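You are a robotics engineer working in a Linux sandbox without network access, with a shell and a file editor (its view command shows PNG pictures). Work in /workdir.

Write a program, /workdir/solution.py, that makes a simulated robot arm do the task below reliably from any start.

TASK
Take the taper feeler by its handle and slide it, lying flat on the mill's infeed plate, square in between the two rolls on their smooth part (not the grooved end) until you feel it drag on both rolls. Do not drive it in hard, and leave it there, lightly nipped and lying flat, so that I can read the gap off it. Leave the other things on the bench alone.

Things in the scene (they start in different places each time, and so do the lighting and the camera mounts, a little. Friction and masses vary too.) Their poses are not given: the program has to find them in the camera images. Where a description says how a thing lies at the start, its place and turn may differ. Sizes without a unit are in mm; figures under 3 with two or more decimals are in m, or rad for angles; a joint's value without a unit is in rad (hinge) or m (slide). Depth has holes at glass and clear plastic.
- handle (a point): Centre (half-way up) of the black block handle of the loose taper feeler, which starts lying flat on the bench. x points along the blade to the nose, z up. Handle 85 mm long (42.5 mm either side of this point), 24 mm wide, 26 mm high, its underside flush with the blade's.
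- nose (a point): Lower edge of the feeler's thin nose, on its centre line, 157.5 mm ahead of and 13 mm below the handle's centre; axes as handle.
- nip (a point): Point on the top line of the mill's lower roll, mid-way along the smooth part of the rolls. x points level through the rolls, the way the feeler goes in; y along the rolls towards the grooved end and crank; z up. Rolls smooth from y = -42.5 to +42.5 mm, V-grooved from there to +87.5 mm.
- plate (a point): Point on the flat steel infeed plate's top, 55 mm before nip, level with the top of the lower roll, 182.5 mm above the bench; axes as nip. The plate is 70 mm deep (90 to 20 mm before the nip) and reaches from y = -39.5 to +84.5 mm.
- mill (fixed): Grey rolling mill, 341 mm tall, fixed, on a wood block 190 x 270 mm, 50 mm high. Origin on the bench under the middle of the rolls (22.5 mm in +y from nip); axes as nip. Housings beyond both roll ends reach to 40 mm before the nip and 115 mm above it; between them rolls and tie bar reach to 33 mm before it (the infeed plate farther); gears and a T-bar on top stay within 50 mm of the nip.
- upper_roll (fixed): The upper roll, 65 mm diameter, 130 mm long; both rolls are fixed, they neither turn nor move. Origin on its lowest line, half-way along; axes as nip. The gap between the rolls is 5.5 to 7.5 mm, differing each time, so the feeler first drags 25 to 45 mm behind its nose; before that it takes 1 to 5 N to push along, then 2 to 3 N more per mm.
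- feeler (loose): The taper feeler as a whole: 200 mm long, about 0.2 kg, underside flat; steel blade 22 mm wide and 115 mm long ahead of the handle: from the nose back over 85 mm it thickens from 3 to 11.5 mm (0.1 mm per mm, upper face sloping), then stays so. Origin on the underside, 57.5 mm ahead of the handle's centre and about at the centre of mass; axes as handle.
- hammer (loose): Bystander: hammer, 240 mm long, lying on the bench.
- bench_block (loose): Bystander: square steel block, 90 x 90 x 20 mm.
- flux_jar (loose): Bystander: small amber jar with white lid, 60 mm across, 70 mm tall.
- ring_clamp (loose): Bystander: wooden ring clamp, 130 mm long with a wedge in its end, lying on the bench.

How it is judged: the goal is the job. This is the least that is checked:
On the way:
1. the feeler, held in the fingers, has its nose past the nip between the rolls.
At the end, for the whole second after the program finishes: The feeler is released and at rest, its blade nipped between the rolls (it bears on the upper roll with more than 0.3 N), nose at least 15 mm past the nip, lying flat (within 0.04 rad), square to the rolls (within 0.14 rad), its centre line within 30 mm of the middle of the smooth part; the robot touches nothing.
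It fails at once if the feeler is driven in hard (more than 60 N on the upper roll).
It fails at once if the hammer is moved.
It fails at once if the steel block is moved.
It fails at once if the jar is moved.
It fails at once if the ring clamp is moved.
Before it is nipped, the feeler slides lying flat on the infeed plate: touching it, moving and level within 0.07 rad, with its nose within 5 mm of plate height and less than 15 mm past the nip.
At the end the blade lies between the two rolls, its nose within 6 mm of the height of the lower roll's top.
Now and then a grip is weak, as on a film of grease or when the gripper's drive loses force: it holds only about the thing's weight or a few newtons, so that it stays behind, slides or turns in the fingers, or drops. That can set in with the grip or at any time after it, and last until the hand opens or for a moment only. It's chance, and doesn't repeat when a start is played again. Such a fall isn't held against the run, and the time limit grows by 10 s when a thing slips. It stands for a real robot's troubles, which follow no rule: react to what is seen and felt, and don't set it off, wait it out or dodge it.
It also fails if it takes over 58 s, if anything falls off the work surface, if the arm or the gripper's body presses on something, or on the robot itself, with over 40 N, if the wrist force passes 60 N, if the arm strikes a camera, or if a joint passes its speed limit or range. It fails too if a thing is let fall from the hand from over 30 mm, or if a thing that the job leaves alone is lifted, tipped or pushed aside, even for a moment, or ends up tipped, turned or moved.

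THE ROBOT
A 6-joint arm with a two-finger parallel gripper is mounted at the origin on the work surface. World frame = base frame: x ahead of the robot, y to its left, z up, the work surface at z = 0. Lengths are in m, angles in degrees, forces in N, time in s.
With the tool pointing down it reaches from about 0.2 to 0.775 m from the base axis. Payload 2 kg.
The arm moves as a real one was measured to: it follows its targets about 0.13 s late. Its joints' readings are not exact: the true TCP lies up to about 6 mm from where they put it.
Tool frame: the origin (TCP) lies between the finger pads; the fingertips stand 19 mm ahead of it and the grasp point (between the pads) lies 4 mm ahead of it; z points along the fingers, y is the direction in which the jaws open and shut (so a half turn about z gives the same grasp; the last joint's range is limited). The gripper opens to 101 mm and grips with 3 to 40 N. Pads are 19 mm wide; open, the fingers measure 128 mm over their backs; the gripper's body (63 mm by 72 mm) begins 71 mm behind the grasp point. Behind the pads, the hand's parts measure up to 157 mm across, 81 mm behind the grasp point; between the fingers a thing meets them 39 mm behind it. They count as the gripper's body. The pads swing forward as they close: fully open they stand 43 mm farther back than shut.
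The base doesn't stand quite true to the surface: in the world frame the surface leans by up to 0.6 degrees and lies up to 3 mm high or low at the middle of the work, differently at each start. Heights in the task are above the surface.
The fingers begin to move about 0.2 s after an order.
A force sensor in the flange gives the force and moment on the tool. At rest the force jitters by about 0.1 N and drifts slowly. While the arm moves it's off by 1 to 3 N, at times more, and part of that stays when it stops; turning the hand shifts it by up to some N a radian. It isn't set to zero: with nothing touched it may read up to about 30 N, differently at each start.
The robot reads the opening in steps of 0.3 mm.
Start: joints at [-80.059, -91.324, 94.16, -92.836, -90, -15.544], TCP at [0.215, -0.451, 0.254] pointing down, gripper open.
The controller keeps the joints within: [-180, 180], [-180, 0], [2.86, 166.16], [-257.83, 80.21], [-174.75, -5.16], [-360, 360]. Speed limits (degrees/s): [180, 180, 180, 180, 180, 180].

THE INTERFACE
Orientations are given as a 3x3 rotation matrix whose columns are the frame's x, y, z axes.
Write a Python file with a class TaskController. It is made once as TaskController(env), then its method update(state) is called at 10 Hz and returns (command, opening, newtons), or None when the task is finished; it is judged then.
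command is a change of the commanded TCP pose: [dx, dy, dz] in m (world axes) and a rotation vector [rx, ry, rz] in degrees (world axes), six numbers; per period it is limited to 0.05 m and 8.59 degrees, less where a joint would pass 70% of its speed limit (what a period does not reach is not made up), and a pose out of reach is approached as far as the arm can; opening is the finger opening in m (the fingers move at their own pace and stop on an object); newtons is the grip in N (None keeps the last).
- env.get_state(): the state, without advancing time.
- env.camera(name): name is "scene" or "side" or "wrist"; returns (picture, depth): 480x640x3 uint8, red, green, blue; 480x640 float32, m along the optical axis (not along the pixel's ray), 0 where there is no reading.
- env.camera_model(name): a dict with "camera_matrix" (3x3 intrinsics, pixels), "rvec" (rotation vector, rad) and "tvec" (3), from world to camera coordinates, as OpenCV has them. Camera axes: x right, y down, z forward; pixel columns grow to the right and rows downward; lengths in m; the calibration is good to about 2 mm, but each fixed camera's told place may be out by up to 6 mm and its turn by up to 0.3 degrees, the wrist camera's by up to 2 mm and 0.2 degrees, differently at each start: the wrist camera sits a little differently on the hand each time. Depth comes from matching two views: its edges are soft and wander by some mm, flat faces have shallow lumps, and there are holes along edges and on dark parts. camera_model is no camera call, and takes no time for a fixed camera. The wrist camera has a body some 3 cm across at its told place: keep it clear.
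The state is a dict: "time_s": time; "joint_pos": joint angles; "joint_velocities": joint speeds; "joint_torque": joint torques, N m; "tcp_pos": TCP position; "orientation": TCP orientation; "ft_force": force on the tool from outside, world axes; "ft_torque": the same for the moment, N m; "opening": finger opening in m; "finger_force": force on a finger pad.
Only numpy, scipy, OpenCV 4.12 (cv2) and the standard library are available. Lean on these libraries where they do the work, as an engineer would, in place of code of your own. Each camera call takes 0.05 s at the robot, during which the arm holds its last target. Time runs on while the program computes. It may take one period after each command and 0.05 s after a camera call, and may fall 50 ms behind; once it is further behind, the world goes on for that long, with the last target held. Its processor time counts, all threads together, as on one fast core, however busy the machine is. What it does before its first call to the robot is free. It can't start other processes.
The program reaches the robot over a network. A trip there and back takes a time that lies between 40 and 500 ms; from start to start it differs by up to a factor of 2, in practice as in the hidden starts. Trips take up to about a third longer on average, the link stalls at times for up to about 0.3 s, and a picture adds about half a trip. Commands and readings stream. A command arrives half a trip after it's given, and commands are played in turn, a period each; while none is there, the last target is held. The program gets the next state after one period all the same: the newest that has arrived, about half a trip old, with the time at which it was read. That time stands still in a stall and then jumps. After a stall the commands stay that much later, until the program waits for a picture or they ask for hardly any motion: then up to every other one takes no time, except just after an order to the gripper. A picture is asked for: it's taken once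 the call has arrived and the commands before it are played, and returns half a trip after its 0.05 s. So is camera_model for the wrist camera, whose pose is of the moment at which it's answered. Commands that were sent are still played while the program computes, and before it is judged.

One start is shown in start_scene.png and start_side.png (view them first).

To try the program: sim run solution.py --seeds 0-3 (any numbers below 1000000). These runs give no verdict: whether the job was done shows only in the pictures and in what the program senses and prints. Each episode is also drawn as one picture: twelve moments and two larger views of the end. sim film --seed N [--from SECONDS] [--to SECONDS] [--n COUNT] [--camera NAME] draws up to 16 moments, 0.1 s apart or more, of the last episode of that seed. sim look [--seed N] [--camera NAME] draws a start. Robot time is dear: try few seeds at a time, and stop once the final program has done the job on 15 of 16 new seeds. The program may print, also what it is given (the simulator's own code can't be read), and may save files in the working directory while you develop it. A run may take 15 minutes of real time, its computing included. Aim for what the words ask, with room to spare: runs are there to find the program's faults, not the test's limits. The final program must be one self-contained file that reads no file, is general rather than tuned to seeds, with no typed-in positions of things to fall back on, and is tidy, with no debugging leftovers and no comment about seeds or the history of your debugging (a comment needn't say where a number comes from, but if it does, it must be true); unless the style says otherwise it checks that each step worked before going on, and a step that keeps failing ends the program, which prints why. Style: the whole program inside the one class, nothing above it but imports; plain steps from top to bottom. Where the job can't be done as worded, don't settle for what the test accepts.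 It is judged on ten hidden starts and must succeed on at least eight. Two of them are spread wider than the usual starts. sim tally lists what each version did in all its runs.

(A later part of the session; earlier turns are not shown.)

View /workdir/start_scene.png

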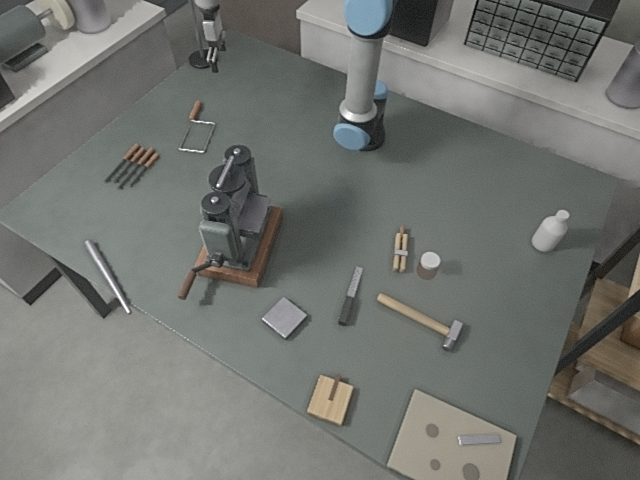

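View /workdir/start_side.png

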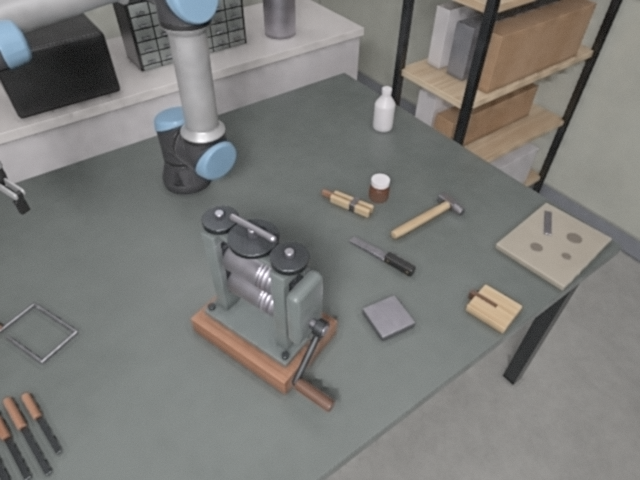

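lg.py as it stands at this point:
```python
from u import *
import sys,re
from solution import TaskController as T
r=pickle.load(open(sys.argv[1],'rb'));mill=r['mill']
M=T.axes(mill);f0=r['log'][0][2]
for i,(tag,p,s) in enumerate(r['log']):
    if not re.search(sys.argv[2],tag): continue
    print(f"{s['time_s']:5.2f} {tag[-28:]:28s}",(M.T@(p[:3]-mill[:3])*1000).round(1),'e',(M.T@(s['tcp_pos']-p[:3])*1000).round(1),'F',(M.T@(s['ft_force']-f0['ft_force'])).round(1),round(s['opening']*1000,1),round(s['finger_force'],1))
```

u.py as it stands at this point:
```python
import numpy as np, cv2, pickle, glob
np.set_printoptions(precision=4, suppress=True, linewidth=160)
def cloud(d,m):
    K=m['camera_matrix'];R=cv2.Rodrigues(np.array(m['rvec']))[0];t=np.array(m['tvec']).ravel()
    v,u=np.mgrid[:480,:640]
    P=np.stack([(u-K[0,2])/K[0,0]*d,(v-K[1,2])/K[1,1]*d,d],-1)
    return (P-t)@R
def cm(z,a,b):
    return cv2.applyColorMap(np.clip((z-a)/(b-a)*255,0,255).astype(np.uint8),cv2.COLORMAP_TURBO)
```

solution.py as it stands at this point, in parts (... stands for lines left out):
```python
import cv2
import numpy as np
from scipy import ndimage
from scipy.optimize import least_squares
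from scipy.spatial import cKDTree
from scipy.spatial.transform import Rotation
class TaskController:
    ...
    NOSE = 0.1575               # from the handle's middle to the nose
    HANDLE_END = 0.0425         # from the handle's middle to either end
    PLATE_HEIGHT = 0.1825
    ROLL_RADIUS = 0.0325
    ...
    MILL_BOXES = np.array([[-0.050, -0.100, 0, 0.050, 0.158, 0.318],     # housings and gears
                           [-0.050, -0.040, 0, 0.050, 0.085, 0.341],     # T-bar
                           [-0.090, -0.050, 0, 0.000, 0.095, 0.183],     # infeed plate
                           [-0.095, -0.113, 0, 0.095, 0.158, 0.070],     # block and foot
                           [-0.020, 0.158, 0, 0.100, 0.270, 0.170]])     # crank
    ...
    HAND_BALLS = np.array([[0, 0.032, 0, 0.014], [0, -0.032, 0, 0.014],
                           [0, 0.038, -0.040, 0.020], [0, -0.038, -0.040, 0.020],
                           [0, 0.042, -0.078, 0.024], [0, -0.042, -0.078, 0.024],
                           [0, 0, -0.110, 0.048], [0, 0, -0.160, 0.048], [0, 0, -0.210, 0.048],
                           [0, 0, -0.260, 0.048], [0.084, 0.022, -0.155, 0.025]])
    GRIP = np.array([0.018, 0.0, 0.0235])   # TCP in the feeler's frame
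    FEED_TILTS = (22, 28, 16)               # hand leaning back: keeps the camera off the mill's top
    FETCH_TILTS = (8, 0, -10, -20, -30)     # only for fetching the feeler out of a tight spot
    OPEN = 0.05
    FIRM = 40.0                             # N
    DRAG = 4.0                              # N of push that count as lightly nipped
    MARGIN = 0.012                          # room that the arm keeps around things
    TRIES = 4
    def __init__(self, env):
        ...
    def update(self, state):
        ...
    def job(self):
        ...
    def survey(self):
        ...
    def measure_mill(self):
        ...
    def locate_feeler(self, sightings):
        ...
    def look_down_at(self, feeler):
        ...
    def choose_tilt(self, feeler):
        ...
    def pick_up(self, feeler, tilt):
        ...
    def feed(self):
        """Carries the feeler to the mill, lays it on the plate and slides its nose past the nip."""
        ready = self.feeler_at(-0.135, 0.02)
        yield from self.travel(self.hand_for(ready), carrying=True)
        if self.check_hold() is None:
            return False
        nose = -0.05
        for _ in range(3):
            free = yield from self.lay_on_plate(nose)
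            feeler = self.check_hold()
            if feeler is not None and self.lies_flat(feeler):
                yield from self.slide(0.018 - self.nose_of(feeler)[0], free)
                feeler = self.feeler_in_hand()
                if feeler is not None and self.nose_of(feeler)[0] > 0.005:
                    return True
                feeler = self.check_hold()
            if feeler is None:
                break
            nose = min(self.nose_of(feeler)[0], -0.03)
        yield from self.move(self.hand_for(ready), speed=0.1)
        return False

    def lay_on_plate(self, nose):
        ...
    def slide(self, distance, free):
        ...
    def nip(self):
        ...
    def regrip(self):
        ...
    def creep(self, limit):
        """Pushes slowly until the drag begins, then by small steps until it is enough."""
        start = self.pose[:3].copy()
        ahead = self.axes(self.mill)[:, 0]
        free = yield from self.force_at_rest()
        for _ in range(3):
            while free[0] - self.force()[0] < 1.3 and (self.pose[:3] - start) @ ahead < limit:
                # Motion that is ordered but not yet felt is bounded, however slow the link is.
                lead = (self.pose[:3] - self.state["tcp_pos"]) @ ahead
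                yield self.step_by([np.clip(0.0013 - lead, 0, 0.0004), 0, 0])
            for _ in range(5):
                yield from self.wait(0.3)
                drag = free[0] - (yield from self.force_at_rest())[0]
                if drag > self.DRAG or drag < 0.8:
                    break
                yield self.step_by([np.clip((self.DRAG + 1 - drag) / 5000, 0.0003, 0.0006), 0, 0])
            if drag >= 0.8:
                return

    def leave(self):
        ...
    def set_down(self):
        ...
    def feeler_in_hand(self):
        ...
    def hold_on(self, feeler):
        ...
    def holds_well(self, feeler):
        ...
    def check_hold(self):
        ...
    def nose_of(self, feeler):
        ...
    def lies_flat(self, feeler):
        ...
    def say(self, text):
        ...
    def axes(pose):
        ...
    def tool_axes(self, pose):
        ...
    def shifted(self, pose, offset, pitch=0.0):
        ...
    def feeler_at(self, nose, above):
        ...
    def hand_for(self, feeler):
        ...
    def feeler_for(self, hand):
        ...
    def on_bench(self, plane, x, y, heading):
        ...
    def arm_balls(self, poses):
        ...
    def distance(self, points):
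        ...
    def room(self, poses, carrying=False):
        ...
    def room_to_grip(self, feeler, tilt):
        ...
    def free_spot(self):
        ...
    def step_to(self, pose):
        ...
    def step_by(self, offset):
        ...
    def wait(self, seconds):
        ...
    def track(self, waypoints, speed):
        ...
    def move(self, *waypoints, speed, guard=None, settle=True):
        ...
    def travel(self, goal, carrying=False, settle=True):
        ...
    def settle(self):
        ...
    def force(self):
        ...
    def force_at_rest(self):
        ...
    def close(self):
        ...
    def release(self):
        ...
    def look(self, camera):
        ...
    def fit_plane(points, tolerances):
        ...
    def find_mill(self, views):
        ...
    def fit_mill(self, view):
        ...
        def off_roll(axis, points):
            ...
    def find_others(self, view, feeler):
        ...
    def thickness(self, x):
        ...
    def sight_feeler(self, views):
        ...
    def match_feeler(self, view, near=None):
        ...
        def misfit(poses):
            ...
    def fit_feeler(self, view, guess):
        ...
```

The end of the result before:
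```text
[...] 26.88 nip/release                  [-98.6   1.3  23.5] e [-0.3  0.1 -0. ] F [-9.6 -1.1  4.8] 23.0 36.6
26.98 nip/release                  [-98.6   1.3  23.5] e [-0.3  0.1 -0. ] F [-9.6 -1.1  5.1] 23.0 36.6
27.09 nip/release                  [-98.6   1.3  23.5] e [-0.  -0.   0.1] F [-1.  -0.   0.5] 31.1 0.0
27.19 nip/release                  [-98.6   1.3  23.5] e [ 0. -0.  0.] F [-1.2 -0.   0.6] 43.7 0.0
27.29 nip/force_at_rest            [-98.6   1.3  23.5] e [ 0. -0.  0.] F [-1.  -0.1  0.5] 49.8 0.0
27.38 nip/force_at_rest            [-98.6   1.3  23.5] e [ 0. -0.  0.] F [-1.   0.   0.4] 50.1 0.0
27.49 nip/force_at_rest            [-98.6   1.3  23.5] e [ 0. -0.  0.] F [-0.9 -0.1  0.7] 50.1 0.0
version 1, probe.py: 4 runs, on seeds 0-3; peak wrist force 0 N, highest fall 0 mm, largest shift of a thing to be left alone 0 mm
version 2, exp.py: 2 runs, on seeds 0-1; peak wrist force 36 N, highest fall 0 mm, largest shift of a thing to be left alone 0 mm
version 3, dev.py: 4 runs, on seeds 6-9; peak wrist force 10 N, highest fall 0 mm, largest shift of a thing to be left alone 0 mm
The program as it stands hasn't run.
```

```bash
cd /workdir; python3 - <<'E'
s=open('solution.py').read()
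s=s.replace("np.clip(0.0013 - lead, 0, 0.0004)","np.clip(0.0011 - lead, 0, 0.00035)").replace("self.slide(0.018 -","self.slide(0.016 -")
open('solution.py','w').write(s)
E
cat > mk.sh <<'E'
# mk.sh out tag-prefix ticks mode
cat solution.py wrap.py > $1
cat >> $1 <<X
    n = 0; phase = 0; k = 0
    def tamper(self, out):
        c, o, f = out
        if self.phase == 0 and self.tag.startswith('$2'):
            self.n += 1
            if self.n > $3: self.phase = 1; self.say('TAMPER $4 in ' + self.tag)
        if self.phase == 1:
            self.k += 1
            if o > 0.03 or ('$4' != 'weak' and self.k > 3): self.phase = 2
            elif '$4' == 'drop': o = 0.03
            elif '$4' == 'nudge': o = 0.0245 if self.k == 1 else o
            else: f = 3.0
        return c, o, f
    def holds_well(self, feeler):
        self.state = dict(self.state)
        if self.phase == 1: self.state['finger_force'] = 36.0
        return super().holds_well(feeler)
X
E
sh mk.sh d1.py feed/travel 10 weak; sh mk.sh d2.py feed/travel 18 drop; sh mk.sh d3.py feed/slide 3 weak; sh mk.sh d4.py pick_up/close 0 weak
sim run d1.py --seeds 10; sim run d2.py --seeds 11-12;  sim run d3.py --seeds 13; sim run d4.py --seeds 14
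```

```text
seed 10: ran (45.51 s, 0.17 s of it while the program computed)
  peaks (forces smoothed over 0.04 s; joint_speed as a share of its limit): {'wrist_N': 9.95, 'joint_speed': 0.49}
  printed:
      6.3 s: feeler [ 4.94000e-01  1.26000e-01  4.00000e-03 -2.16119e+02  9.40000e-02
      0.00000e+00] mill [ 5.6900e-01 -2.0400e-01  1.8500e-01 -7.4171e+01 -2.4400e-01  5.3000e-02] tilt 22 room 0.061
     10.3 s: hold [18.2 -0.4 23.6 22.2] (array([-460.4,  -79. , -158.9]), np.float64(0.17)) F35
     11.5 s: TAMPER weak in feed/travel/move
     14.1 s: hold [18.2 -0.4 23.6 22.2] None F36
     14.1 s: the feeler slipped on the way; starting again from the bench
     21.8 s: feeler [ 4.7700e-01  1.2100e-01  4.0000e-03 -7.3568e+01 -3.0500e-01  0.0000e+00] mill [ 5.6900e-01 -2.0400e-01  1.8500e-01 -7.4171e+01 -2.4400e-01  5.3000e-02] tilt 22 room 0.184
     25.8 s: hold [17.8 -0.6 23.8 22.2] (array([-179.6,    2.1, -158.8]), np.float64(-0.26)) F35
     27.6 s: hold [17.7 -0.3 23.7 22.2] (array([-135. ,   -0.7,   19.8]), np.float64(-0.03)) F35
     30.9 s: hold [17.4 -0.6 23.8 21.9] (array([-49.7,  -0.5,   0.3]), np.float64(-0.0)) F35
     42.7 s: the rolls drag with 4.9 N
     43.9 s: done: nose 37.2 mm past the nip and 0.3 mm off the middle, skew -0.2 deg, pitch 0.0 deg
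    /workdir/data/r_568_204.pkl
seed 10 drawn, picture: /workdir/pics/film_11_10.png
1 run
seed 11: stopped at 16.77 s: the force at the wrist passed 60 N (16.77 s, 0.14 s of it while the program computed)
  peaks (forces smoothed over 0.04 s; joint_speed as a share of its limit): {'wrist_N': 63.68, 'joint_speed': 0.43}
  printed:
      5.7 s: feeler [ 4.4100e-01  3.6200e-01 -1.0000e-03 -7.6735e+01  2.2000e-02  0.0000e+00] mill [  0.473  -0.108   0.183 -78.577   0.31    0.303] tilt 22 room 0.014
      9.7 s: hold [16.9  1.5 23.9 22.2] (array([-309.7,   65.4, -158.7]), np.float64(-0.52)) F36
     11.7 s: TAMPER drop in feed/travel/move
     12.1 s: hold [16.9  1.5 23.9 22.2] None F0
     12.1 s: the feeler slipped on the way; starting again from the bench
seed 12: ran (43.88 s, 0.41 s of it while the program computed)
  peaks (forces smoothed over 0.04 s; joint_speed as a share of its limit): {'wrist_N': 6.33, 'joint_speed': 0.49}
  printed:
      6.2 s: feeler [ 6.7300e-01  1.4100e-01  8.0000e-03 -2.0186e+02 -8.5300e-01  0.0000e+00] mill [  0.633  -0.232   0.192 -73.364   0.475   0.621] tilt 22 room 0.035
     10.2 s: hold [16.9  0.5 23.5 22.2] (array([-445.7,   19.4, -158.9]), np.float64(-1.55)) F37
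     12.3 s: TAMPER drop in feed/travel/move
     13.8 s: hold [16.9  0.5 23.5 22.2] None F0
     13.8 s: the feeler slipped on the way; starting again from the bench
     18.5 s: feeler [ 5.96000e-01  8.80000e-02  7.00000e-03 -1.17441e+02 -2.56000e-01
      0.00000e+00] mill [  0.633  -0.232   0.192 -73.364   0.475   0.621] tilt 22 room 0.167
     22.4 s: hold [18.6  0.  23.7 22.2] (array([-205.9,  -55.4, -159.1]), np.float64(-0.92)) F36
     24.7 s: hold [18.6  0.2 23.7 22.2] (array([-135.2,   -0.2,   19.7]), np.float64(-0.03)) F36
     27.9 s: hold [18.6  0.3 23.8 21.8] (array([-49.9,   0.3,   0.4]), np.float64(0.12)) F37
     41.1 s: the rolls drag with 5.4 N
     42.3 s: done: nose 36.7 mm past the nip and -1.3 mm off the middle, skew -1.0 deg, pitch 0.0 deg
    /workdir/data/r_633_231.pkl
seed 11 drawn, picture: /workdir/pics/film_13_11.png
seed 12 drawn, picture: /workdir/pics/film_13_12.png
2 run
seed 13: ran (49.12 s, 0.21 s of it while the program computed)
  peaks (forces smoothed over 0.04 s; joint_speed as a share of its limit): {'wrist_N': 8.47, 'joint_speed': 0.39}
  printed:
      5.4 s: feeler [ 4.4500e-01  3.6800e-01  7.0000e-03 -9.2639e+01 -2.5700e-01  0.0000e+00] mill [ 5.1600e-01 -1.7000e-02  1.8800e-01 -7.0717e+01 -1.8700e-01 -5.0000e-02] tilt 22 room 0.062
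      9.5 s: hold [16.9  1.5 24.3 22.3] (array([-239.6,    0.8, -158.9]), np.float64(-0.34)) F36
     11.8 s: hold [17.   1.9 24.3 22.3] (array([-135.1,    1. ,   19.8]), np.float64(-0.03)) F36
     15.4 s: hold [17.   1.3 24.3 21.8] (array([-49.8,   1.1,   0.2]), np.float64(0.23)) F36
     15.9 s: TAMPER weak in feed/slide
     17.8 s: hold [19.6  1.5 27.1 19.2] (array([-3.6,  0.3,  4. ]), np.float64(2.78)) F36
     19.8 s: hold [19.6  1.6 27.1 18.6] (array([-4. ,  0.2,  4.1]), np.float64(2.82)) F36
     22.2 s: hold [19.7  1.8 27.7 18.2] (array([-15.3,   0.1,   1.2]), np.float64(0.89)) F36
     32.7 s: only 1.4 N of drag; gripping anew
     41.6 s: only 0.9 N of drag; gripping anew
     46.3 s: the rolls drag with 4.8 N
     47.5 s: done: nose 35.2 mm past the nip and 1.8 mm off the middle, skew 2.8 deg, pitch 0.1 deg
    /workdir/data/r_515_17.pkl
seed 13 drawn, picture: /workdir/pics/film_14_13.png
1 run
seed 14: ran (41.58 s, 0.23 s of it while the program computed)
  peaks (forces smoothed over 0.04 s; joint_speed as a share of its limit): {'wrist_N': 13.38, 'joint_speed': 0.61}
  printed:
      5.6 s: feeler [ 5.21000e-01  2.27000e-01  4.00000e-03 -2.16417e+02 -5.10000e-01
      0.00000e+00] mill [  0.543  -0.251   0.189 -49.892   0.772   0.213] tilt 22 room 0.125
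      7.8 s: TAMPER weak in pick_up/close
      9.6 s: hold [18.   0.  23.5 22. ] None F36
     12.2 s: the feeler did not come up squarely; gripping it anew
     13.3 s: feeler [ 5.21000e-01  2.27000e-01  4.00000e-03 -2.16741e+02 -5.61000e-01
      0.00000e+00] mill [  0.543  -0.251   0.189 -49.892   0.772   0.213] tilt 22 room 0.125
     17.3 s: hold [17.5  0.9 24.  22.2] (array([-535.6,  255.3, -157.1]), np.float64(-1.58)) F36
     21.6 s: hold [17.9  1.2 24.  22.3] (array([-135.6,    0.8,   19.6]), np.float64(-0.03)) F36
     24.9 s: hold [17.5  1.4 24.1 21.9] (array([-49.5,   1.3,   0.3]), np.float64(0.08)) F36
     38.6 s: the rolls drag with 5.5 N
     39.9 s: done: nose 39.3 mm past the nip and 0.5 mm off the middle, skew -0.3 deg, pitch -0.0 deg
    /workdir/data/r_542_251.pkl
seed 14 drawn, picture: /workdir/pics/film_15_14.png
1 run
```

View /workdir/pics/film_13_11.png

```bash
cd /workdir; sim film --seed 11 --from 11.5 --to 16.8 --n 16 --camera wrist; sim film --seed 10 --from 11 --to 20 --n 16 --camera side; python3 lg.py data/r_515_17.pkl 'lay_on|slide|nip' | awk 'NR>22 && NR%3==0'
```

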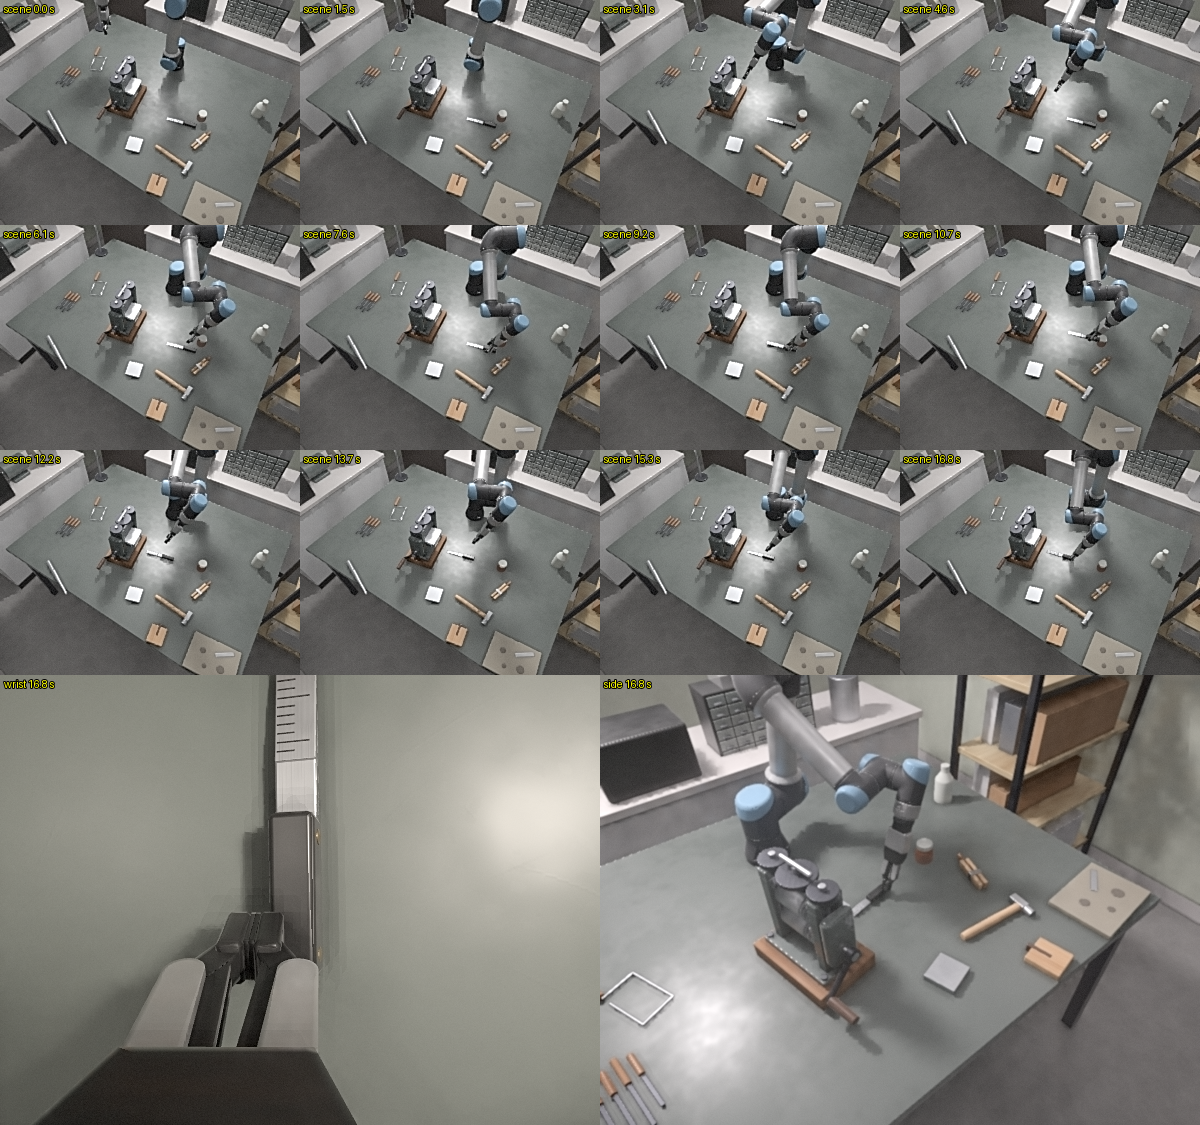

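```text
picture: /workdir/pics/part_0_11.png
picture: /workdir/pics/part_1_10.png
14.31 feed/lay_on_plate            [-190.4    1.9   25.9] e [-0.1 -0.1  0.4] F [-1.7  0.2 -2.5] 22.7 35.9
14.61 feed/lay_on_plate            [-190.4    1.9   25.2] e [-0.  -0.1  0.5] F [-1.5  0.7 -2.9] 22.7 35.9
14.91 feed/lay_on_plate            [-190.4    1.9   24.4] e [-0.1 -0.1  0.5] F [-1.8  0.5 -2.5] 22.7 36.0
15.21 feed/lay_on_plate/wait       [-190.4    1.9   23.9] e [-0.  -0.1  0.3] F [-2.   0.4 -1.2] 22.7 36.1
15.68 feed/slide                   [-185.3    1.9   24. ] e [-5.  -0.  -0.1] F [-2.5  0.5 -0.5] 22.7 36.2
15.98 feed/slide                   [-177.7    1.9   23.9] e [-6.9 -0.   0. ] F [-1.4  1.9 -2.3] 23.8 9.4
16.28 feed/slide                   [-170.2    1.9   23.8] e [-6.9 -0.1 -0. ] F [-2.2 -0.  -1.7] 23.8 3.6
16.57 feed/slide                   [-162.6    1.9   23.8] e [-7.1 -0.  -0. ] F [-2.1  0.7 -0.8] 23.8 3.6
16.88 feed/slide                   [-155.     1.9   23.8] e [-6.9 -0.  -0. ] F [-2.4  0.6 -0.7] 23.8 3.6
17.18 feed/slide                   [-147.4    1.9   23.9] e [-7.1  0.  -0. ] F [-2.9  0.4 -0.7] 23.8 3.6
17.48 feed/slide/settle            [-142.3    1.9   23.9] e [-4.6  0.2  0.2] F [-7.3  0.5  5.6] 23.8 3.9
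17.77 feed/lay_on_plate/move       [-143.8    1.8   24.6] e [ 1.2  0.3 -0.1] F [-6.4  0.3  6.1] 23.8 3.8
18.57 feed/lay_on_plate/move/wait  [-143.     2.    24.6] e [-2.  -0.3  0.4] F [-1.6  0.3 -2.2] 23.8 3.0
18.87 feed/lay_on_plate/move/wait  [-143.     2.    24.6] e [-0.1 -0.   0.1] F [-2.1  0.5  0.1] 23.8 3.2
19.18 d/lay_on_plate/force_at_rest [-143.     2.    24.6] e [-0. -0.  0.] F [-2.3  0.3  0. ] 23.8 3.2
19.47 feed/lay_on_plate            [-143.     2.    24.1] e [-0.   0.   0.6] F [-2.3  0.3 -0. ] 23.8 3.2
19.77 feed/lay_on_plate/move       [-144.5    2.    24.8] e [ 1.5  0.1 -0.3] F [-3.9 -1.1  4.3] 23.8 3.7
20.25 feed/lay_on_plate/move       [-156.9    1.8   29.1] e [11.   0.1 -3.9] F [-1.   0.4 -2.2] 23.8 3.0
20.54 feed/lay_on_plate/move/wait  [-153.5    1.8   28.1] e [-4.5 -0.1  1.2] F [-1.3  0.9 -2.4] 23.8 3.1
20.85 feed/lay_on_plate/move/wait  [-153.5    1.8   28.1] e [-0.2 -0.1 -0. ] F [-1.6  0.5 -1.7] 23.8 3.1
21.15 d/lay_on_plate/force_at_rest [-153.5    1.8   28.1] e [-0.  -0.1 -0.1] F [-1.5  0.5 -1.7] 23.8 3.1
21.44 feed/lay_on_plate            [-153.5    1.8   27.6] e [-0.  -0.1  0.4] F [-1.5  0.5 -1.7] 23.8 3.1
21.51 feed/lay_on_plate            [-153.5    1.8   26.8] e [-0.  -0.1  1.1] F [-1.6  0.6 -1.7] 23.8 3.1
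22.05 feed/lay_on_plate/wait       [-153.5    1.8   26.3] e [-0.  -0.   0.9] F [-1.9  0.6 -0.3] 23.8 3.2
22.62 feed/slide                   [-148.7    1.8   26.3] e [-4.8 -0.   0. ] F [-2.1  0.5 -0.1] 23.8 3.3
22.93 feed/slide                   [-141.5    1.8   26.3] e [-6.4  0.   0.1] F [-2.3  0.8 -0.5] 23.8 3.3
23.07 feed/slide                   [-134.3    1.8   26.2] e [-10.2  -0.    0.1] F [-2.7  0.9 -0.6] 23.8 3.3
23.52 feed/slide                   [-127.     1.8   26.3] e [-8.7  0.1  0.1] F [-2.6  0.4  0.7] 23.8 3.4
23.71 feed/slide/settle            [-122.2    1.8   26.4] e [-9.2  0.1  0. ] F [-2.3  0.6  0.8] 23.8 3.4
24.12 feed/slide/settle            [-122.2    1.8   26.4] e [-0.8  0.1  0.2] F [-2.6  0.4  1.3] 23.8 3.5
24.81 nip/regrip/release           [-122.2    1.8   26.4] e [0.1 0.2 0.5] F [-2.9 -0.1  3.9] 22.4 38.4
25.11 nip/regrip/move              [-122.4    1.6   25.8] e [0.2 0.2 0.6] F [-1.7  0.5 -1. ] 49.8 0.0
25.57 nip/regrip/move              [-123.1    1.    24.1] e [0.5 0.5 1.5] F [-1.3  0.5 -0.9] 50.1 0.0
25.88 nip/regrip/move/settle       [-123.3    0.8   23.5] e [0.2 0.1 0.4] F [-1.3  0.7 -0.2] 50.1 0.0
26.18 nip/regrip/close             [-123.3    0.8   23.5] e [ 0. -0.  0.] F [-1.4  0.7 -0.3] 50.1 0.0
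26.48 nip/regrip/close/wait        [-123.3    0.8   23.5] e [0.1 0.1 0.2] F [-1.5 -0.   4.4] 22.7 35.6
26.77 nip/creep/force_at_rest      [-123.3    0.8   23.5] e [0.1 0.1 0.3] F [-1.7  0.3  2.4] 22.7 35.5
27.07 nip/creep                    [-122.9    0.8   23.5] e [-0.2  0.   0.3] F [-1.8  0.4  2.6] 22.7 35.5
27.37 nip/creep                    [-121.9    0.8   23.5] e [-1.1  0.1  0.3] F [-2.7  0.6  3. ] 22.7 35.6
27.67 nip/creep                    [-120.9    0.8   23.5] e [-1.1  0.2  0.3] F [-2.7  0.8  2.9] 22.7 35.6
27.98 nip/creep                    [-119.9    0.8   23.5] e [-1.1  0.2  0.3] F [-2.8  0.8  3.2] 22.7 35.6
28.27 nip/creep/wait               [-119.9    0.8   23.5] e [-0.1  0.2  0.3] F [-2.8  0.6  3.4] 22.7 35.6
28.57 nip/creep/force_at_rest      [-119.9    0.8   23.5] e [-0.   0.2  0.4] F [-2.9  0.4  3.2] 22.7 35.6
28.88 nip/creep/wait               [-119.3    0.8   23.5] e [-0.5  0.2  0.3] F [-2.8  0.5  3.2] 22.7 35.6
29.18 nip/creep/force_at_rest      [-119.3    0.8   23.5] e [-0.   0.2  0.3] F [-2.7  0.5  3.2] 22.7 35.6
29.48 nip/creep/wait               [-118.7    0.8   23.5] e [-0.6  0.2  0.4] F [-2.7  0.3  3.1] 22.7 35.6
29.77 nip/creep/force_at_rest      [-118.7    0.8   23.5] e [-0.   0.2  0.3] F [-2.8  0.6  3.1] 22.7 35.6
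30.07 nip/creep                    [-118.1    0.8   23.5] e [-0.6  0.2  0.3] F [-2.6  0.7  3.1] 22.7 35.6
30.37 nip/creep/wait               [-118.1    0.8   23.5] e [-0.2  0.2  0.3] F [-2.7  0.7  3. ] 22.7 35.6
30.68 nip/creep/force_at_rest      [-118.1    0.8   23.5] e [-0.   0.2  0.3] F [-2.9  0.4  3. ] 22.7 35.6
30.98 nip/creep/wait               [-117.5    0.8   23.5] e [-0.5  0.2  0.4] F [-2.9  0.6  3.1] 22.7 35.6
31.27 nip/creep/force_at_rest      [-117.5    0.8   23.5] e [-0.   0.2  0.4] F [-2.8  0.6  3.3] 22.7 35.6
31.57 nip/force_at_rest            [-116.9    0.8   23.5] e [-0.6  0.2  0.4] F [-2.9  0.5  3.3] 22.7 35.6
31.87 nip/release                  [-116.9    0.8   23.5] e [-0.   0.2  0.4] F [-2.8  0.6  3.3] 22.7 35.7
32.17 nip/release                  [-116.9    0.8   23.5] e [0.  0.2 0.4] F [-1.2  0.7 -0.4] 23.5 18.0
32.48 nip/force_at_rest            [-116.9    0.8   23.5] e [ 0. -0.  0.] F [-1.4  0.8 -0.4] 50.1 0.0
33.13 nip/regrip/move              [-116.8   -0.    23.5] e [-0.1  0.8  0. ] F [-1.5  0.9 -0.3] 50.1 0.0
33.44 nip/regrip/move              [-116.6   -1.2   23.5] e [-0.1  1.   0. ] F [-1.4  0.4 -0.7] 50.1 0.0
33.74 nip/regrip/move/settle       [-116.6   -1.2   23.5] e [-0.  0. -0.] F [-1.4  0.7 -0.6] 50.1 0.0
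34.04 nip/regrip/close             [-116.6   -1.2   23.5] e [ 0. -0.  0.] F [-1.4  0.8 -0.4] 50.1 0.0
34.34 nip/regrip/close/wait        [-116.6   -1.2   23.5] e [0.1 0.1 0.2] F [-1.5 -0.2  4.2] 22.7 35.4
34.64 nip/creep/force_at_rest      [-116.6   -1.2   23.5] e [0.1 0.  0.1] F [-1.2  0.7  0.3] 23.5 16.6
34.94 nip/creep                    [-116.3   -1.2   23.5] e [-0.3  0.1  0.1] F [-1.3  0.8  0.4] 23.5 16.6
35.24 nip/creep                    [-115.2   -1.2   23.5] e [-1.   0.1  0.1] F [-2.5  0.4  0.9] 23.5 16.5
35.54 nip/creep                    [-114.2   -1.2   23.5] e [-1.   0.1  0.1] F [-2.5  0.5  1.2] 23.5 16.5
35.84 nip/creep                    [-113.1   -1.2   23.5] e [-1.   0.1  0.2] F [-2.3  0.8  1.2] 23.5 16.6
36.13 nip/creep                    [-112.1   -1.2   23.5] e [-1.   0.1  0.2] F [-2.3  0.8  1. ] 23.5 16.6
36.43 nip/creep                    [-111.    -1.2   23.5] e [-1.   0.1  0.1] F [-2.4  0.7  0.9] 23.5 16.6
36.73 nip/creep                    [-110.    -1.2   23.5] e [-1.   0.1  0.2] F [-2.5  0.3  0.6] 23.5 16.6
37.04 nip/creep/wait               [-109.6   -1.2   23.5] e [-0.3  0.1  0.1] F [-2.6  0.4  0.9] 23.5 16.6
37.33 nip/creep/force_at_rest      [-109.6   -1.2   23.5] e [-0.   0.1  0.1] F [-2.6  0.4  1.1] 23.5 16.6
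37.64 nip/creep/wait               [-109.    -1.2   23.5] e [-0.6  0.1  0.2] F [-2.6  0.4  0.9] 23.5 16.6
37.94 nip/creep/force_at_rest      [-109.    -1.2   23.5] e [-0.   0.1  0.2] F [-2.6  0.3  0.8] 23.5 16.6
38.23 nip/creep                    [-108.4   -1.2   23.5] e [-0.6  0.1  0.1] F [-2.8  0.2  0.7] 23.5 16.6
38.53 nip/creep/wait               [-108.4   -1.2   23.5] e [-0.1  0.1  0.1] F [-2.5  0.5  0.8] 23.5 16.6
38.84 nip/creep/force_at_rest      [-108.4   -1.2   23.5] e [-0.   0.1  0.2] F [-2.5  0.6  0.8] 23.5 16.6
39.13 nip/creep/wait               [-107.8   -1.2   23.5] e [-0.4  0.1  0.2] F [-2.4  0.3  0.8] 23.5 16.6
39.37 nip/creep/force_at_rest      [-107.8   -1.2   23.5] e [-0.   0.   0.1] F [-2.7  0.   0.9] 23.5 16.6
39.74 nip/creep/wait               [-107.2   -1.2   23.5] e [-0.6  0.1  0.1] F [-2.5  0.3  0.8] 23.5 16.6
40.04 nip/creep/force_at_rest      [-107.2   -1.2   23.5] e [-0.1  0.1  0.2] F [-2.5  0.3  0.9] 23.5 16.6
40.34 nip/creep                    [-106.6   -1.2   23.5] e [-0.6  0.   0.1] F [-2.6  0.3  1. ] 23.5 16.6
40.64 nip/force_at_rest            [-106.6   -1.2   23.5] e [-0.2  0.1  0.1] F [-2.4  0.4  0.9] 23.5 16.6
40.93 nip/release                  [-106.6   -1.2   23.5] e [-0.   0.1  0.1] F [-2.6  0.5  0.8] 23.5 16.6
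41.24 nip/release                  [-106.6   -1.2   23.5] e [ 0. -0.  0.] F [-1.9  0.2 -0.5] 44.2 0.0
41.53 nip/force_at_rest            [-106.6   -1.2   23.5] e [0. 0. 0.] F [-1.5  0.7 -0.8] 50.1 0.0
42.25 nip/regrip/move              [-106.4   -2.6   23.5] e [-0.2  1.2  0. ] F [-1.5  1.  -0.8] 50.1 0.0
42.55 nip/regrip/move/settle       [-106.2   -3.6   23.5] e [-0.1  0.8  0. ] F [-1.5  0.6 -0.7] 50.1 0.0
42.85 nip/regrip/close             [-106.2   -3.6   23.5] e [ 0. -0.  0.] F [-1.5  0.6 -0.5] 50.1 0.0
43.14 nip/regrip/close             [-106.2   -3.6   23.5] e [ 0.  -0.   0.1] F [-1.3  0.8 -0.7] 45.9 0.0
43.44 nip/regrip/close/wait        [-106.2   -3.6   23.5] e [0.1 0.2 0.4] F [-1.9  0.8  2.7] 22.7 35.6
43.75 nip/creep/force_at_rest      [-106.2   -3.6   23.5] e [0.1 0.2 0.4] F [-1.7  0.6  2.6] 22.7 35.6
44.05 nip/creep                    [-105.5   -3.6   23.5] e [-0.6  0.2  0.4] F [-2.1  0.7  3. ] 22.7 35.6
44.35 nip/creep                    [-104.5   -3.6   23.5] e [-1.   0.2  0.4] F [-2.9  0.2  3.3] 22.7 35.7
44.65 nip/creep/wait               [-103.8   -3.6   23.5] e [-0.6  0.2  0.4] F [-4.1  0.2  4. ] 22.7 35.8
44.94 nip/creep/force_at_rest      [-103.8   -3.6   23.5] e [-0.3  0.3  0.4] F [-6.1 -0.2  4.9] 22.7 36.0
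45.25 nip/force_at_rest            [-103.8   -3.6   23.5] e [-0.3  0.2  0.4] F [-6.1  0.1  4.9] 22.7 36.0
45.54 nip/release                  [-103.8   -3.6   23.5] e [-0.3  0.2  0.4] F [-6.1  0.   5. ] 22.7 36.0
45.85 nip/release                  [-103.8   -3.6   23.5] e [-0.1  0.   0.2] F [-1.2  0.6 -0.7] 27.7 0.0
46.15 nip/force_at_rest            [-103.8   -3.6   23.5] e [ 0. -0. -0.] F [-1.3  0.7 -0.6] 50.1 0.0
```

View /workdir/pics/part_1_10.png

```bash
cd /workdir; cat > pv.py <<'E'
from u import *
import sys,re
from solution import TaskController as T
class Env:
    def camera(s,n): return s.d[0],s.d[1]
    def camera_model(s,n): return s.d[2]
t=T.__new__(T);t.env=Env()
def look(d): t.env.d=d; return t.look('x')
r=pickle.load(open(sys.argv[1],'rb'));ims=[]
for i,(n,tag,pic,d,m,pose,st,mill,hold) in enumerate(r['pics']):
    if n!='wrist':continue
    ims.append(cv2.putText(cv2.resize(pic[...,::-1],(480,360)),f"{i} {st['time_s']:.1f}",(5,20),0,.6,(0,255,255),2))
    if hold is not None and 'locate' not in tag:
        t.mill,t.hold,t.pose,t.state=mill,hold,pose,st;t.bench=np.zeros(3)
        p=t.fit_feeler(look((pic,d,m)),t.feeler_for(pose))
        print(i,round(st['time_s'],1),tag,p is not None and (t.hold_on(p),t.nose_of(p),p[3]-pose[3]),st['finger_force'])
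ims+=[ims[0]*0]*(-len(ims)%4)
cv2.imwrite('m.png',np.vstack([np.hstack(ims[i:i+4]) for i in range(0,len(ims),4)]))
E
python3 pv.py data/r_515_17.pkl; python3 pv.py data/r_568_204.pkl; python3 lg.py data/r_568_204.pkl 'set_down' | awk 'NR%2'
```

View /workdir/m.png

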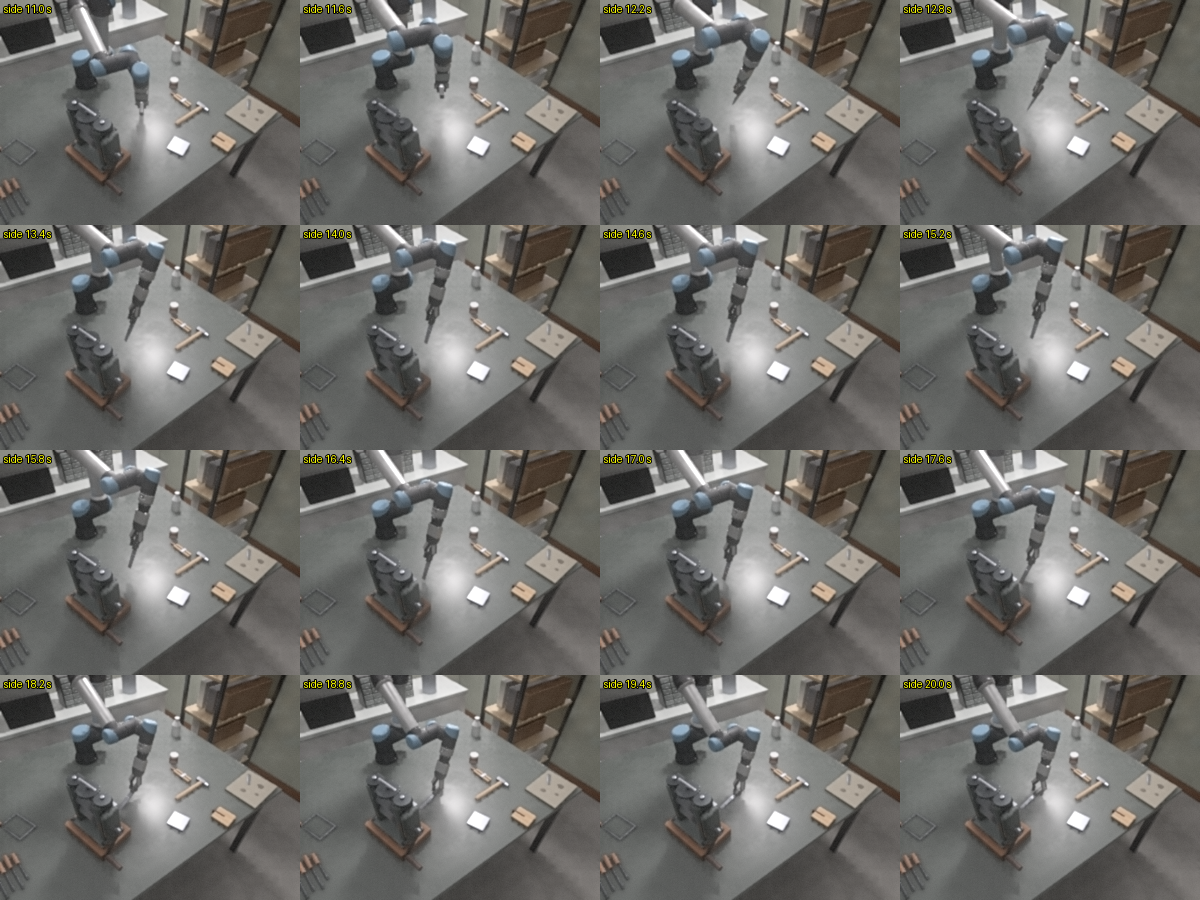

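```text
4 9.5 pick_up/move/settle (array([ 0.0169,  0.0015,  0.0243, 22.2719]), array([-0.2396,  0.0008, -0.1589]), np.float64(0.3647957812228242)) 35.96807420253754
5 11.8 feed/travel/move/settle (array([ 0.017 ,  0.0019,  0.0243, 22.3025]), array([-0.1351,  0.001 ,  0.0198]), np.float64(0.6132471955348109)) 35.90341508388519
6 15.4 feed/lay_on_plate/wait (array([ 0.017 ,  0.0013,  0.0243, 21.7754]), array([-0.0498,  0.0011,  0.0002]), np.float64(0.22272006359349916)) 36.16520583629608
7 17.8 feed/slide/settle (array([ 0.0195,  0.0013,  0.0271, 19.2336]), array([-0.0035,  0.0003,  0.004 ]), np.float64(-0.25943175090273485)) 3.8093310222029686
8 17.8 feed/slide/settle (array([ 0.0196,  0.0015,  0.0271, 19.2239]), array([-0.0036,  0.0003,  0.004 ]), np.float64(-0.18643299057798401)) 3.8093310222029686
9 19.8 feed/lay_on_plate/wait (array([ 0.0196,  0.0016,  0.0271, 18.6333]), array([-0.004 ,  0.0002,  0.0041]), np.float64(-0.12820621032395252)) 3.7075236439704895
10 22.2 feed/lay_on_plate/wait (array([ 0.0197,  0.0018,  0.0277, 18.1843]), array([-0.0153,  0.0001,  0.0012]), np.float64(0.05281385679064954)) 3.2440901175141335
11 24.2 feed/slide/settle (array([ 0.0194,  0.0013,  0.0273, 17.8493]), array([ 0.0162, -0.0001,  0.0023]), np.float64(-0.2582772405036593)) 3.51121935993433
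12 24.2 feed/slide/settle (array([ 0.0192,  0.0011,  0.0273, 17.865 ]), array([ 0.0165, -0.0003,  0.0023]), np.float64(-0.42046315366890497)) 3.51121935993433
13 25.1 nip/regrip/release (array([ 0.0191,  0.001 ,  0.0263, 18.9795]), array([ 0.0162, -0.0001,  0.0003]), np.float64(-0.355776910540925)) 0.0
14 32.7 nip/force_at_rest (array([ 0.0174,  0.0018,  0.0235, 18.0951]), array([0.0233, 0.0011, 0.0002]), np.float64(1.240507182070985)) 0.0
15 32.7 nip/force_at_rest (array([ 0.0178,  0.0019,  0.0235, 18.0683]), array([0.0229, 0.0012, 0.0003]), np.float64(1.3485325493237212)) 0.0
16 41.6 nip/force_at_rest (array([ 0.0178,  0.0023,  0.0234, 18.0891]), array([0.0331, 0.0011, 0.0003]), np.float64(0.8716352604919138)) 0.0
17 41.6 nip/force_at_rest (array([ 0.0178,  0.0024,  0.0235, 18.0821]), array([0.0332, 0.0015, 0.0003]), np.float64(1.1039299232098045)) 0.0
18 47.5 leave/move/settle (array([-0.0062,  0.0034,  0.0727, 18.7131]), array([ 0.0343,  0.0023, -0.0008]), np.float64(1.1099102228165663)) 0.0
4 10.3 pick_up/move/settle (array([ 0.0182, -0.0004,  0.0236, 22.1687]), array([-0.4604, -0.079 , -0.1589]), np.float64(0.13230937996664238)) 35.40627837181091
5 14.1 feed/travel/move/settle (array([ 0.0066, -0.0007,  0.0292, 83.4429]), array([-0.2274,  0.0008, -0.1029]), np.float64(0.9901129051206254)) 4.463789239525795
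6 15.1 set_down/travel/move/settle (array([ 0.0065,  0.0016,  0.0294, 83.321 ]), array([-0.2744,  0.0012, -0.1029]), np.float64(3.6090034523276557)) 4.464745670557022
8 25.8 pick_up/move/settle (array([ 0.0178, -0.0006,  0.0238, 22.2026]), array([-0.1796,  0.0021, -0.1588]), np.float64(-0.3873604182106192)) 35.33093333244324
9 27.6 feed/travel/move/settle (array([ 0.0177, -0.0003,  0.0237, 22.2325]), array([-0.135 , -0.0007,  0.0198]), np.float64(-0.1009048405721984)) 35.34763991832733
10 30.9 feed/lay_on_plate/wait (array([ 0.0174, -0.0006,  0.0238, 21.9339]), array([-0.0497, -0.0005,  0.0003]), np.float64(-0.30147623286539726)) 35.39531171321869
11 33.9 feed/slide/settle (array([ 0.0176, -0.0008,  0.0238, 21.8331]), array([ 0.0157, -0.0007,  0.0006]), np.float64(-0.4879145175035262)) 35.48677861690521
12 33.9 feed/slide/settle (array([ 0.0176, -0.0009,  0.0238, 21.8212]), array([ 0.0157, -0.0008,  0.0006]), np.float64(-0.576634839529703)) 35.48677861690521
13 43.9 leave/move/settle (array([-0.0062, -0.0028,  0.073 , 22.594 ]), array([ 0.036 , -0.0019, -0.0009]), np.float64(-1.5663107802601104)) 0.0
14.07 set_down/travel/move         [-279.    -0.4   43.6] e [ 4.7 -0.2 -0.1] F [ 0.1  0.1 -2.4] 23.8 4.5
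14.44 set_down/travel/move         [-298.2   -0.2   43.5] e [21.4 -0.3 -0.1] F [ 1.  -0.1 -2.5] 23.8 4.5
14.63 set_down/travel/move         [-317.4   -0.    43.4] e [25.8 -0.3 -0.1] F [ 0.5  0.5 -3.1] 23.8 4.5
14.84 set_down/travel/move/settle  [-322.2    0.    43.4] e [10.8 -0.2 -0.1] F [ 0.   0.3 -3. ] 23.8 4.5
15.04 set_down/travel/move/settle  [-322.2    0.    43.4] e [ 0.7 -0.1 -0.2] F [ 0.7  0.2 -2.7] 23.8 4.5
15.40 set_down/move                [-314.9    0.    36.4] e [-7.2 -0.1  6.8] F [ 0.5  0.2 -2.5] 23.8 4.5
15.60 set_down/move                [-298.     0.    19.9] e [-19.6   0.   18.9] F [-0.2  0.  -1.8] 23.8 4.5
15.79 set_down/move                [-273.9   -0.    -3.6] e [-30.7   0.1  29.6] F [-0.   0.5 -2.1] 23.8 4.5
16.00 set_down/move                [-256.9   -0.   -20.1] e [-24.6   0.1  23.6] F [ 0.7  0.2 -1.5] 23.8 4.5
16.20 set_down/move                [-249.7   -0.   -27.1] e [-12.4  -0.1  11.7] F [ 0.9  0.4 -2.4] 23.8 4.5
16.38 set_down/move/settle         [-249.7   -0.   -27.1] e [-2.9 -0.2  2.4] F [ 0.3  0.  -2.2] 23.8 4.5
16.60 set_down/move                [-250.3   -0.   -28.3] e [ 0.5 -0.2  1.1] F [-0.1  0.2 -2.2] 23.8 4.5
16.80 set_down/move                [-253.6   -0.   -34.4] e [ 3.5 -0.1  6.5] F [-0.   0.3 -1.7] 23.8 4.5
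17.00 set_down/move                [-259.5   -0.   -45.2] e [ 7.1 -0.1 13. ] F [ 0.8  0.1 -2.2] 23.8 4.5
17.20 set_down/move                [-266.    -0.1  -57.2] e [ 8.7  0.  16.1] F [0.  0.3 0.7] 23.8 3.3
17.40 set_down/move                [-272.5   -0.1  -69.3] e [ 8.8  0.  16.3] F [0.9 0.2 0.1] 23.8 3.0
17.59 set_down/move                [-279.    -0.1  -81.3] e [ 9.  -0.  16.8] F [ 0.6 -0.2 -0.9] 23.8 2.9
17.80 set_down/move                [-285.5   -0.1  -93.4] e [ 8.8 -0.  16.3] F [ 0.5  0.3 -0.8] 23.8 2.9
17.99 set_down/move                [-292.    -0.1 -105.4] e [ 9.1 -0.  16.8] F [ 0.8  0.6 -0.8] 23.8 2.9
18.20 set_down/move                [-298.5   -0.1 -117.5] e [ 8.8 -0.  16.3] F [ 1.3  0.2 -1.1] 23.8 2.9
18.40 set_down/move                [-305.    -0.1 -129.5] e [ 8.8 -0.  16.3] F [ 0.6  0.  -1.5] 23.8 2.9
18.60 set_down/move                [-311.6   -0.1 -141.6] e [ 8.8 -0.  16.3] F [ 0.4 -0.1 -2.1] 23.8 2.9
18.79 set_down/move                [-317.4   -0.1 -152.4] e [ 8.5 -0.1 15.6] F [ 0.6 -0.4 -1.7] 23.8 2.9
18.99 set_down/move                [-320.7   -0.1 -158.4] e [ 5.4 -0.1 10. ] F [ 0.9  0.2 -1.7] 23.8 2.9
19.20 set_down/move/settle         [-321.3   -0.1 -159.6] e [2.2 0.4 3.9] F [ 2.3 -0.4  7. ] 23.8 4.1
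19.40 set_down/release             [-321.3   -0.1 -159.6] e [0.6 0.5 1. ] F [ 2.7 -0.1  7.6] 23.8 4.1
19.59 set_down/release             [-321.3   -0.1 -159.6] e [0.5 0.5 0.9] F [ 2.  -1.4  9.9] 23.8 8.2
19.79 set_down/release             [-321.3   -0.1 -159.6] e [0.  0.  0.1] F [ 0.8 -0.3  0.3] 40.3 0.0
20.00 set_down/move                [-321.3   -0.1 -152.9] e [ 0.  -0.  -6.7] F [ 0.9 -0.2  0.1] 50.1 0.0
20.20 set_down/move                [-321.4   -0.1 -137.1] e [  0.1  -0.1 -18.5] F [ 0.9  0.1 -0.7] 50.1 0.0
20.40 set_down/move                [-321.5   -0.1 -121.4] e [  0.1  -0.1 -21.8] F [ 0.3  0.2 -1.2] 50.1 0.0
20.60 set_down/move                [-321.5   -0.1 -114.6] e [  0.1   0.  -11.9] F [ 0.5 -0.4 -0.8] 50.1 0.0
```

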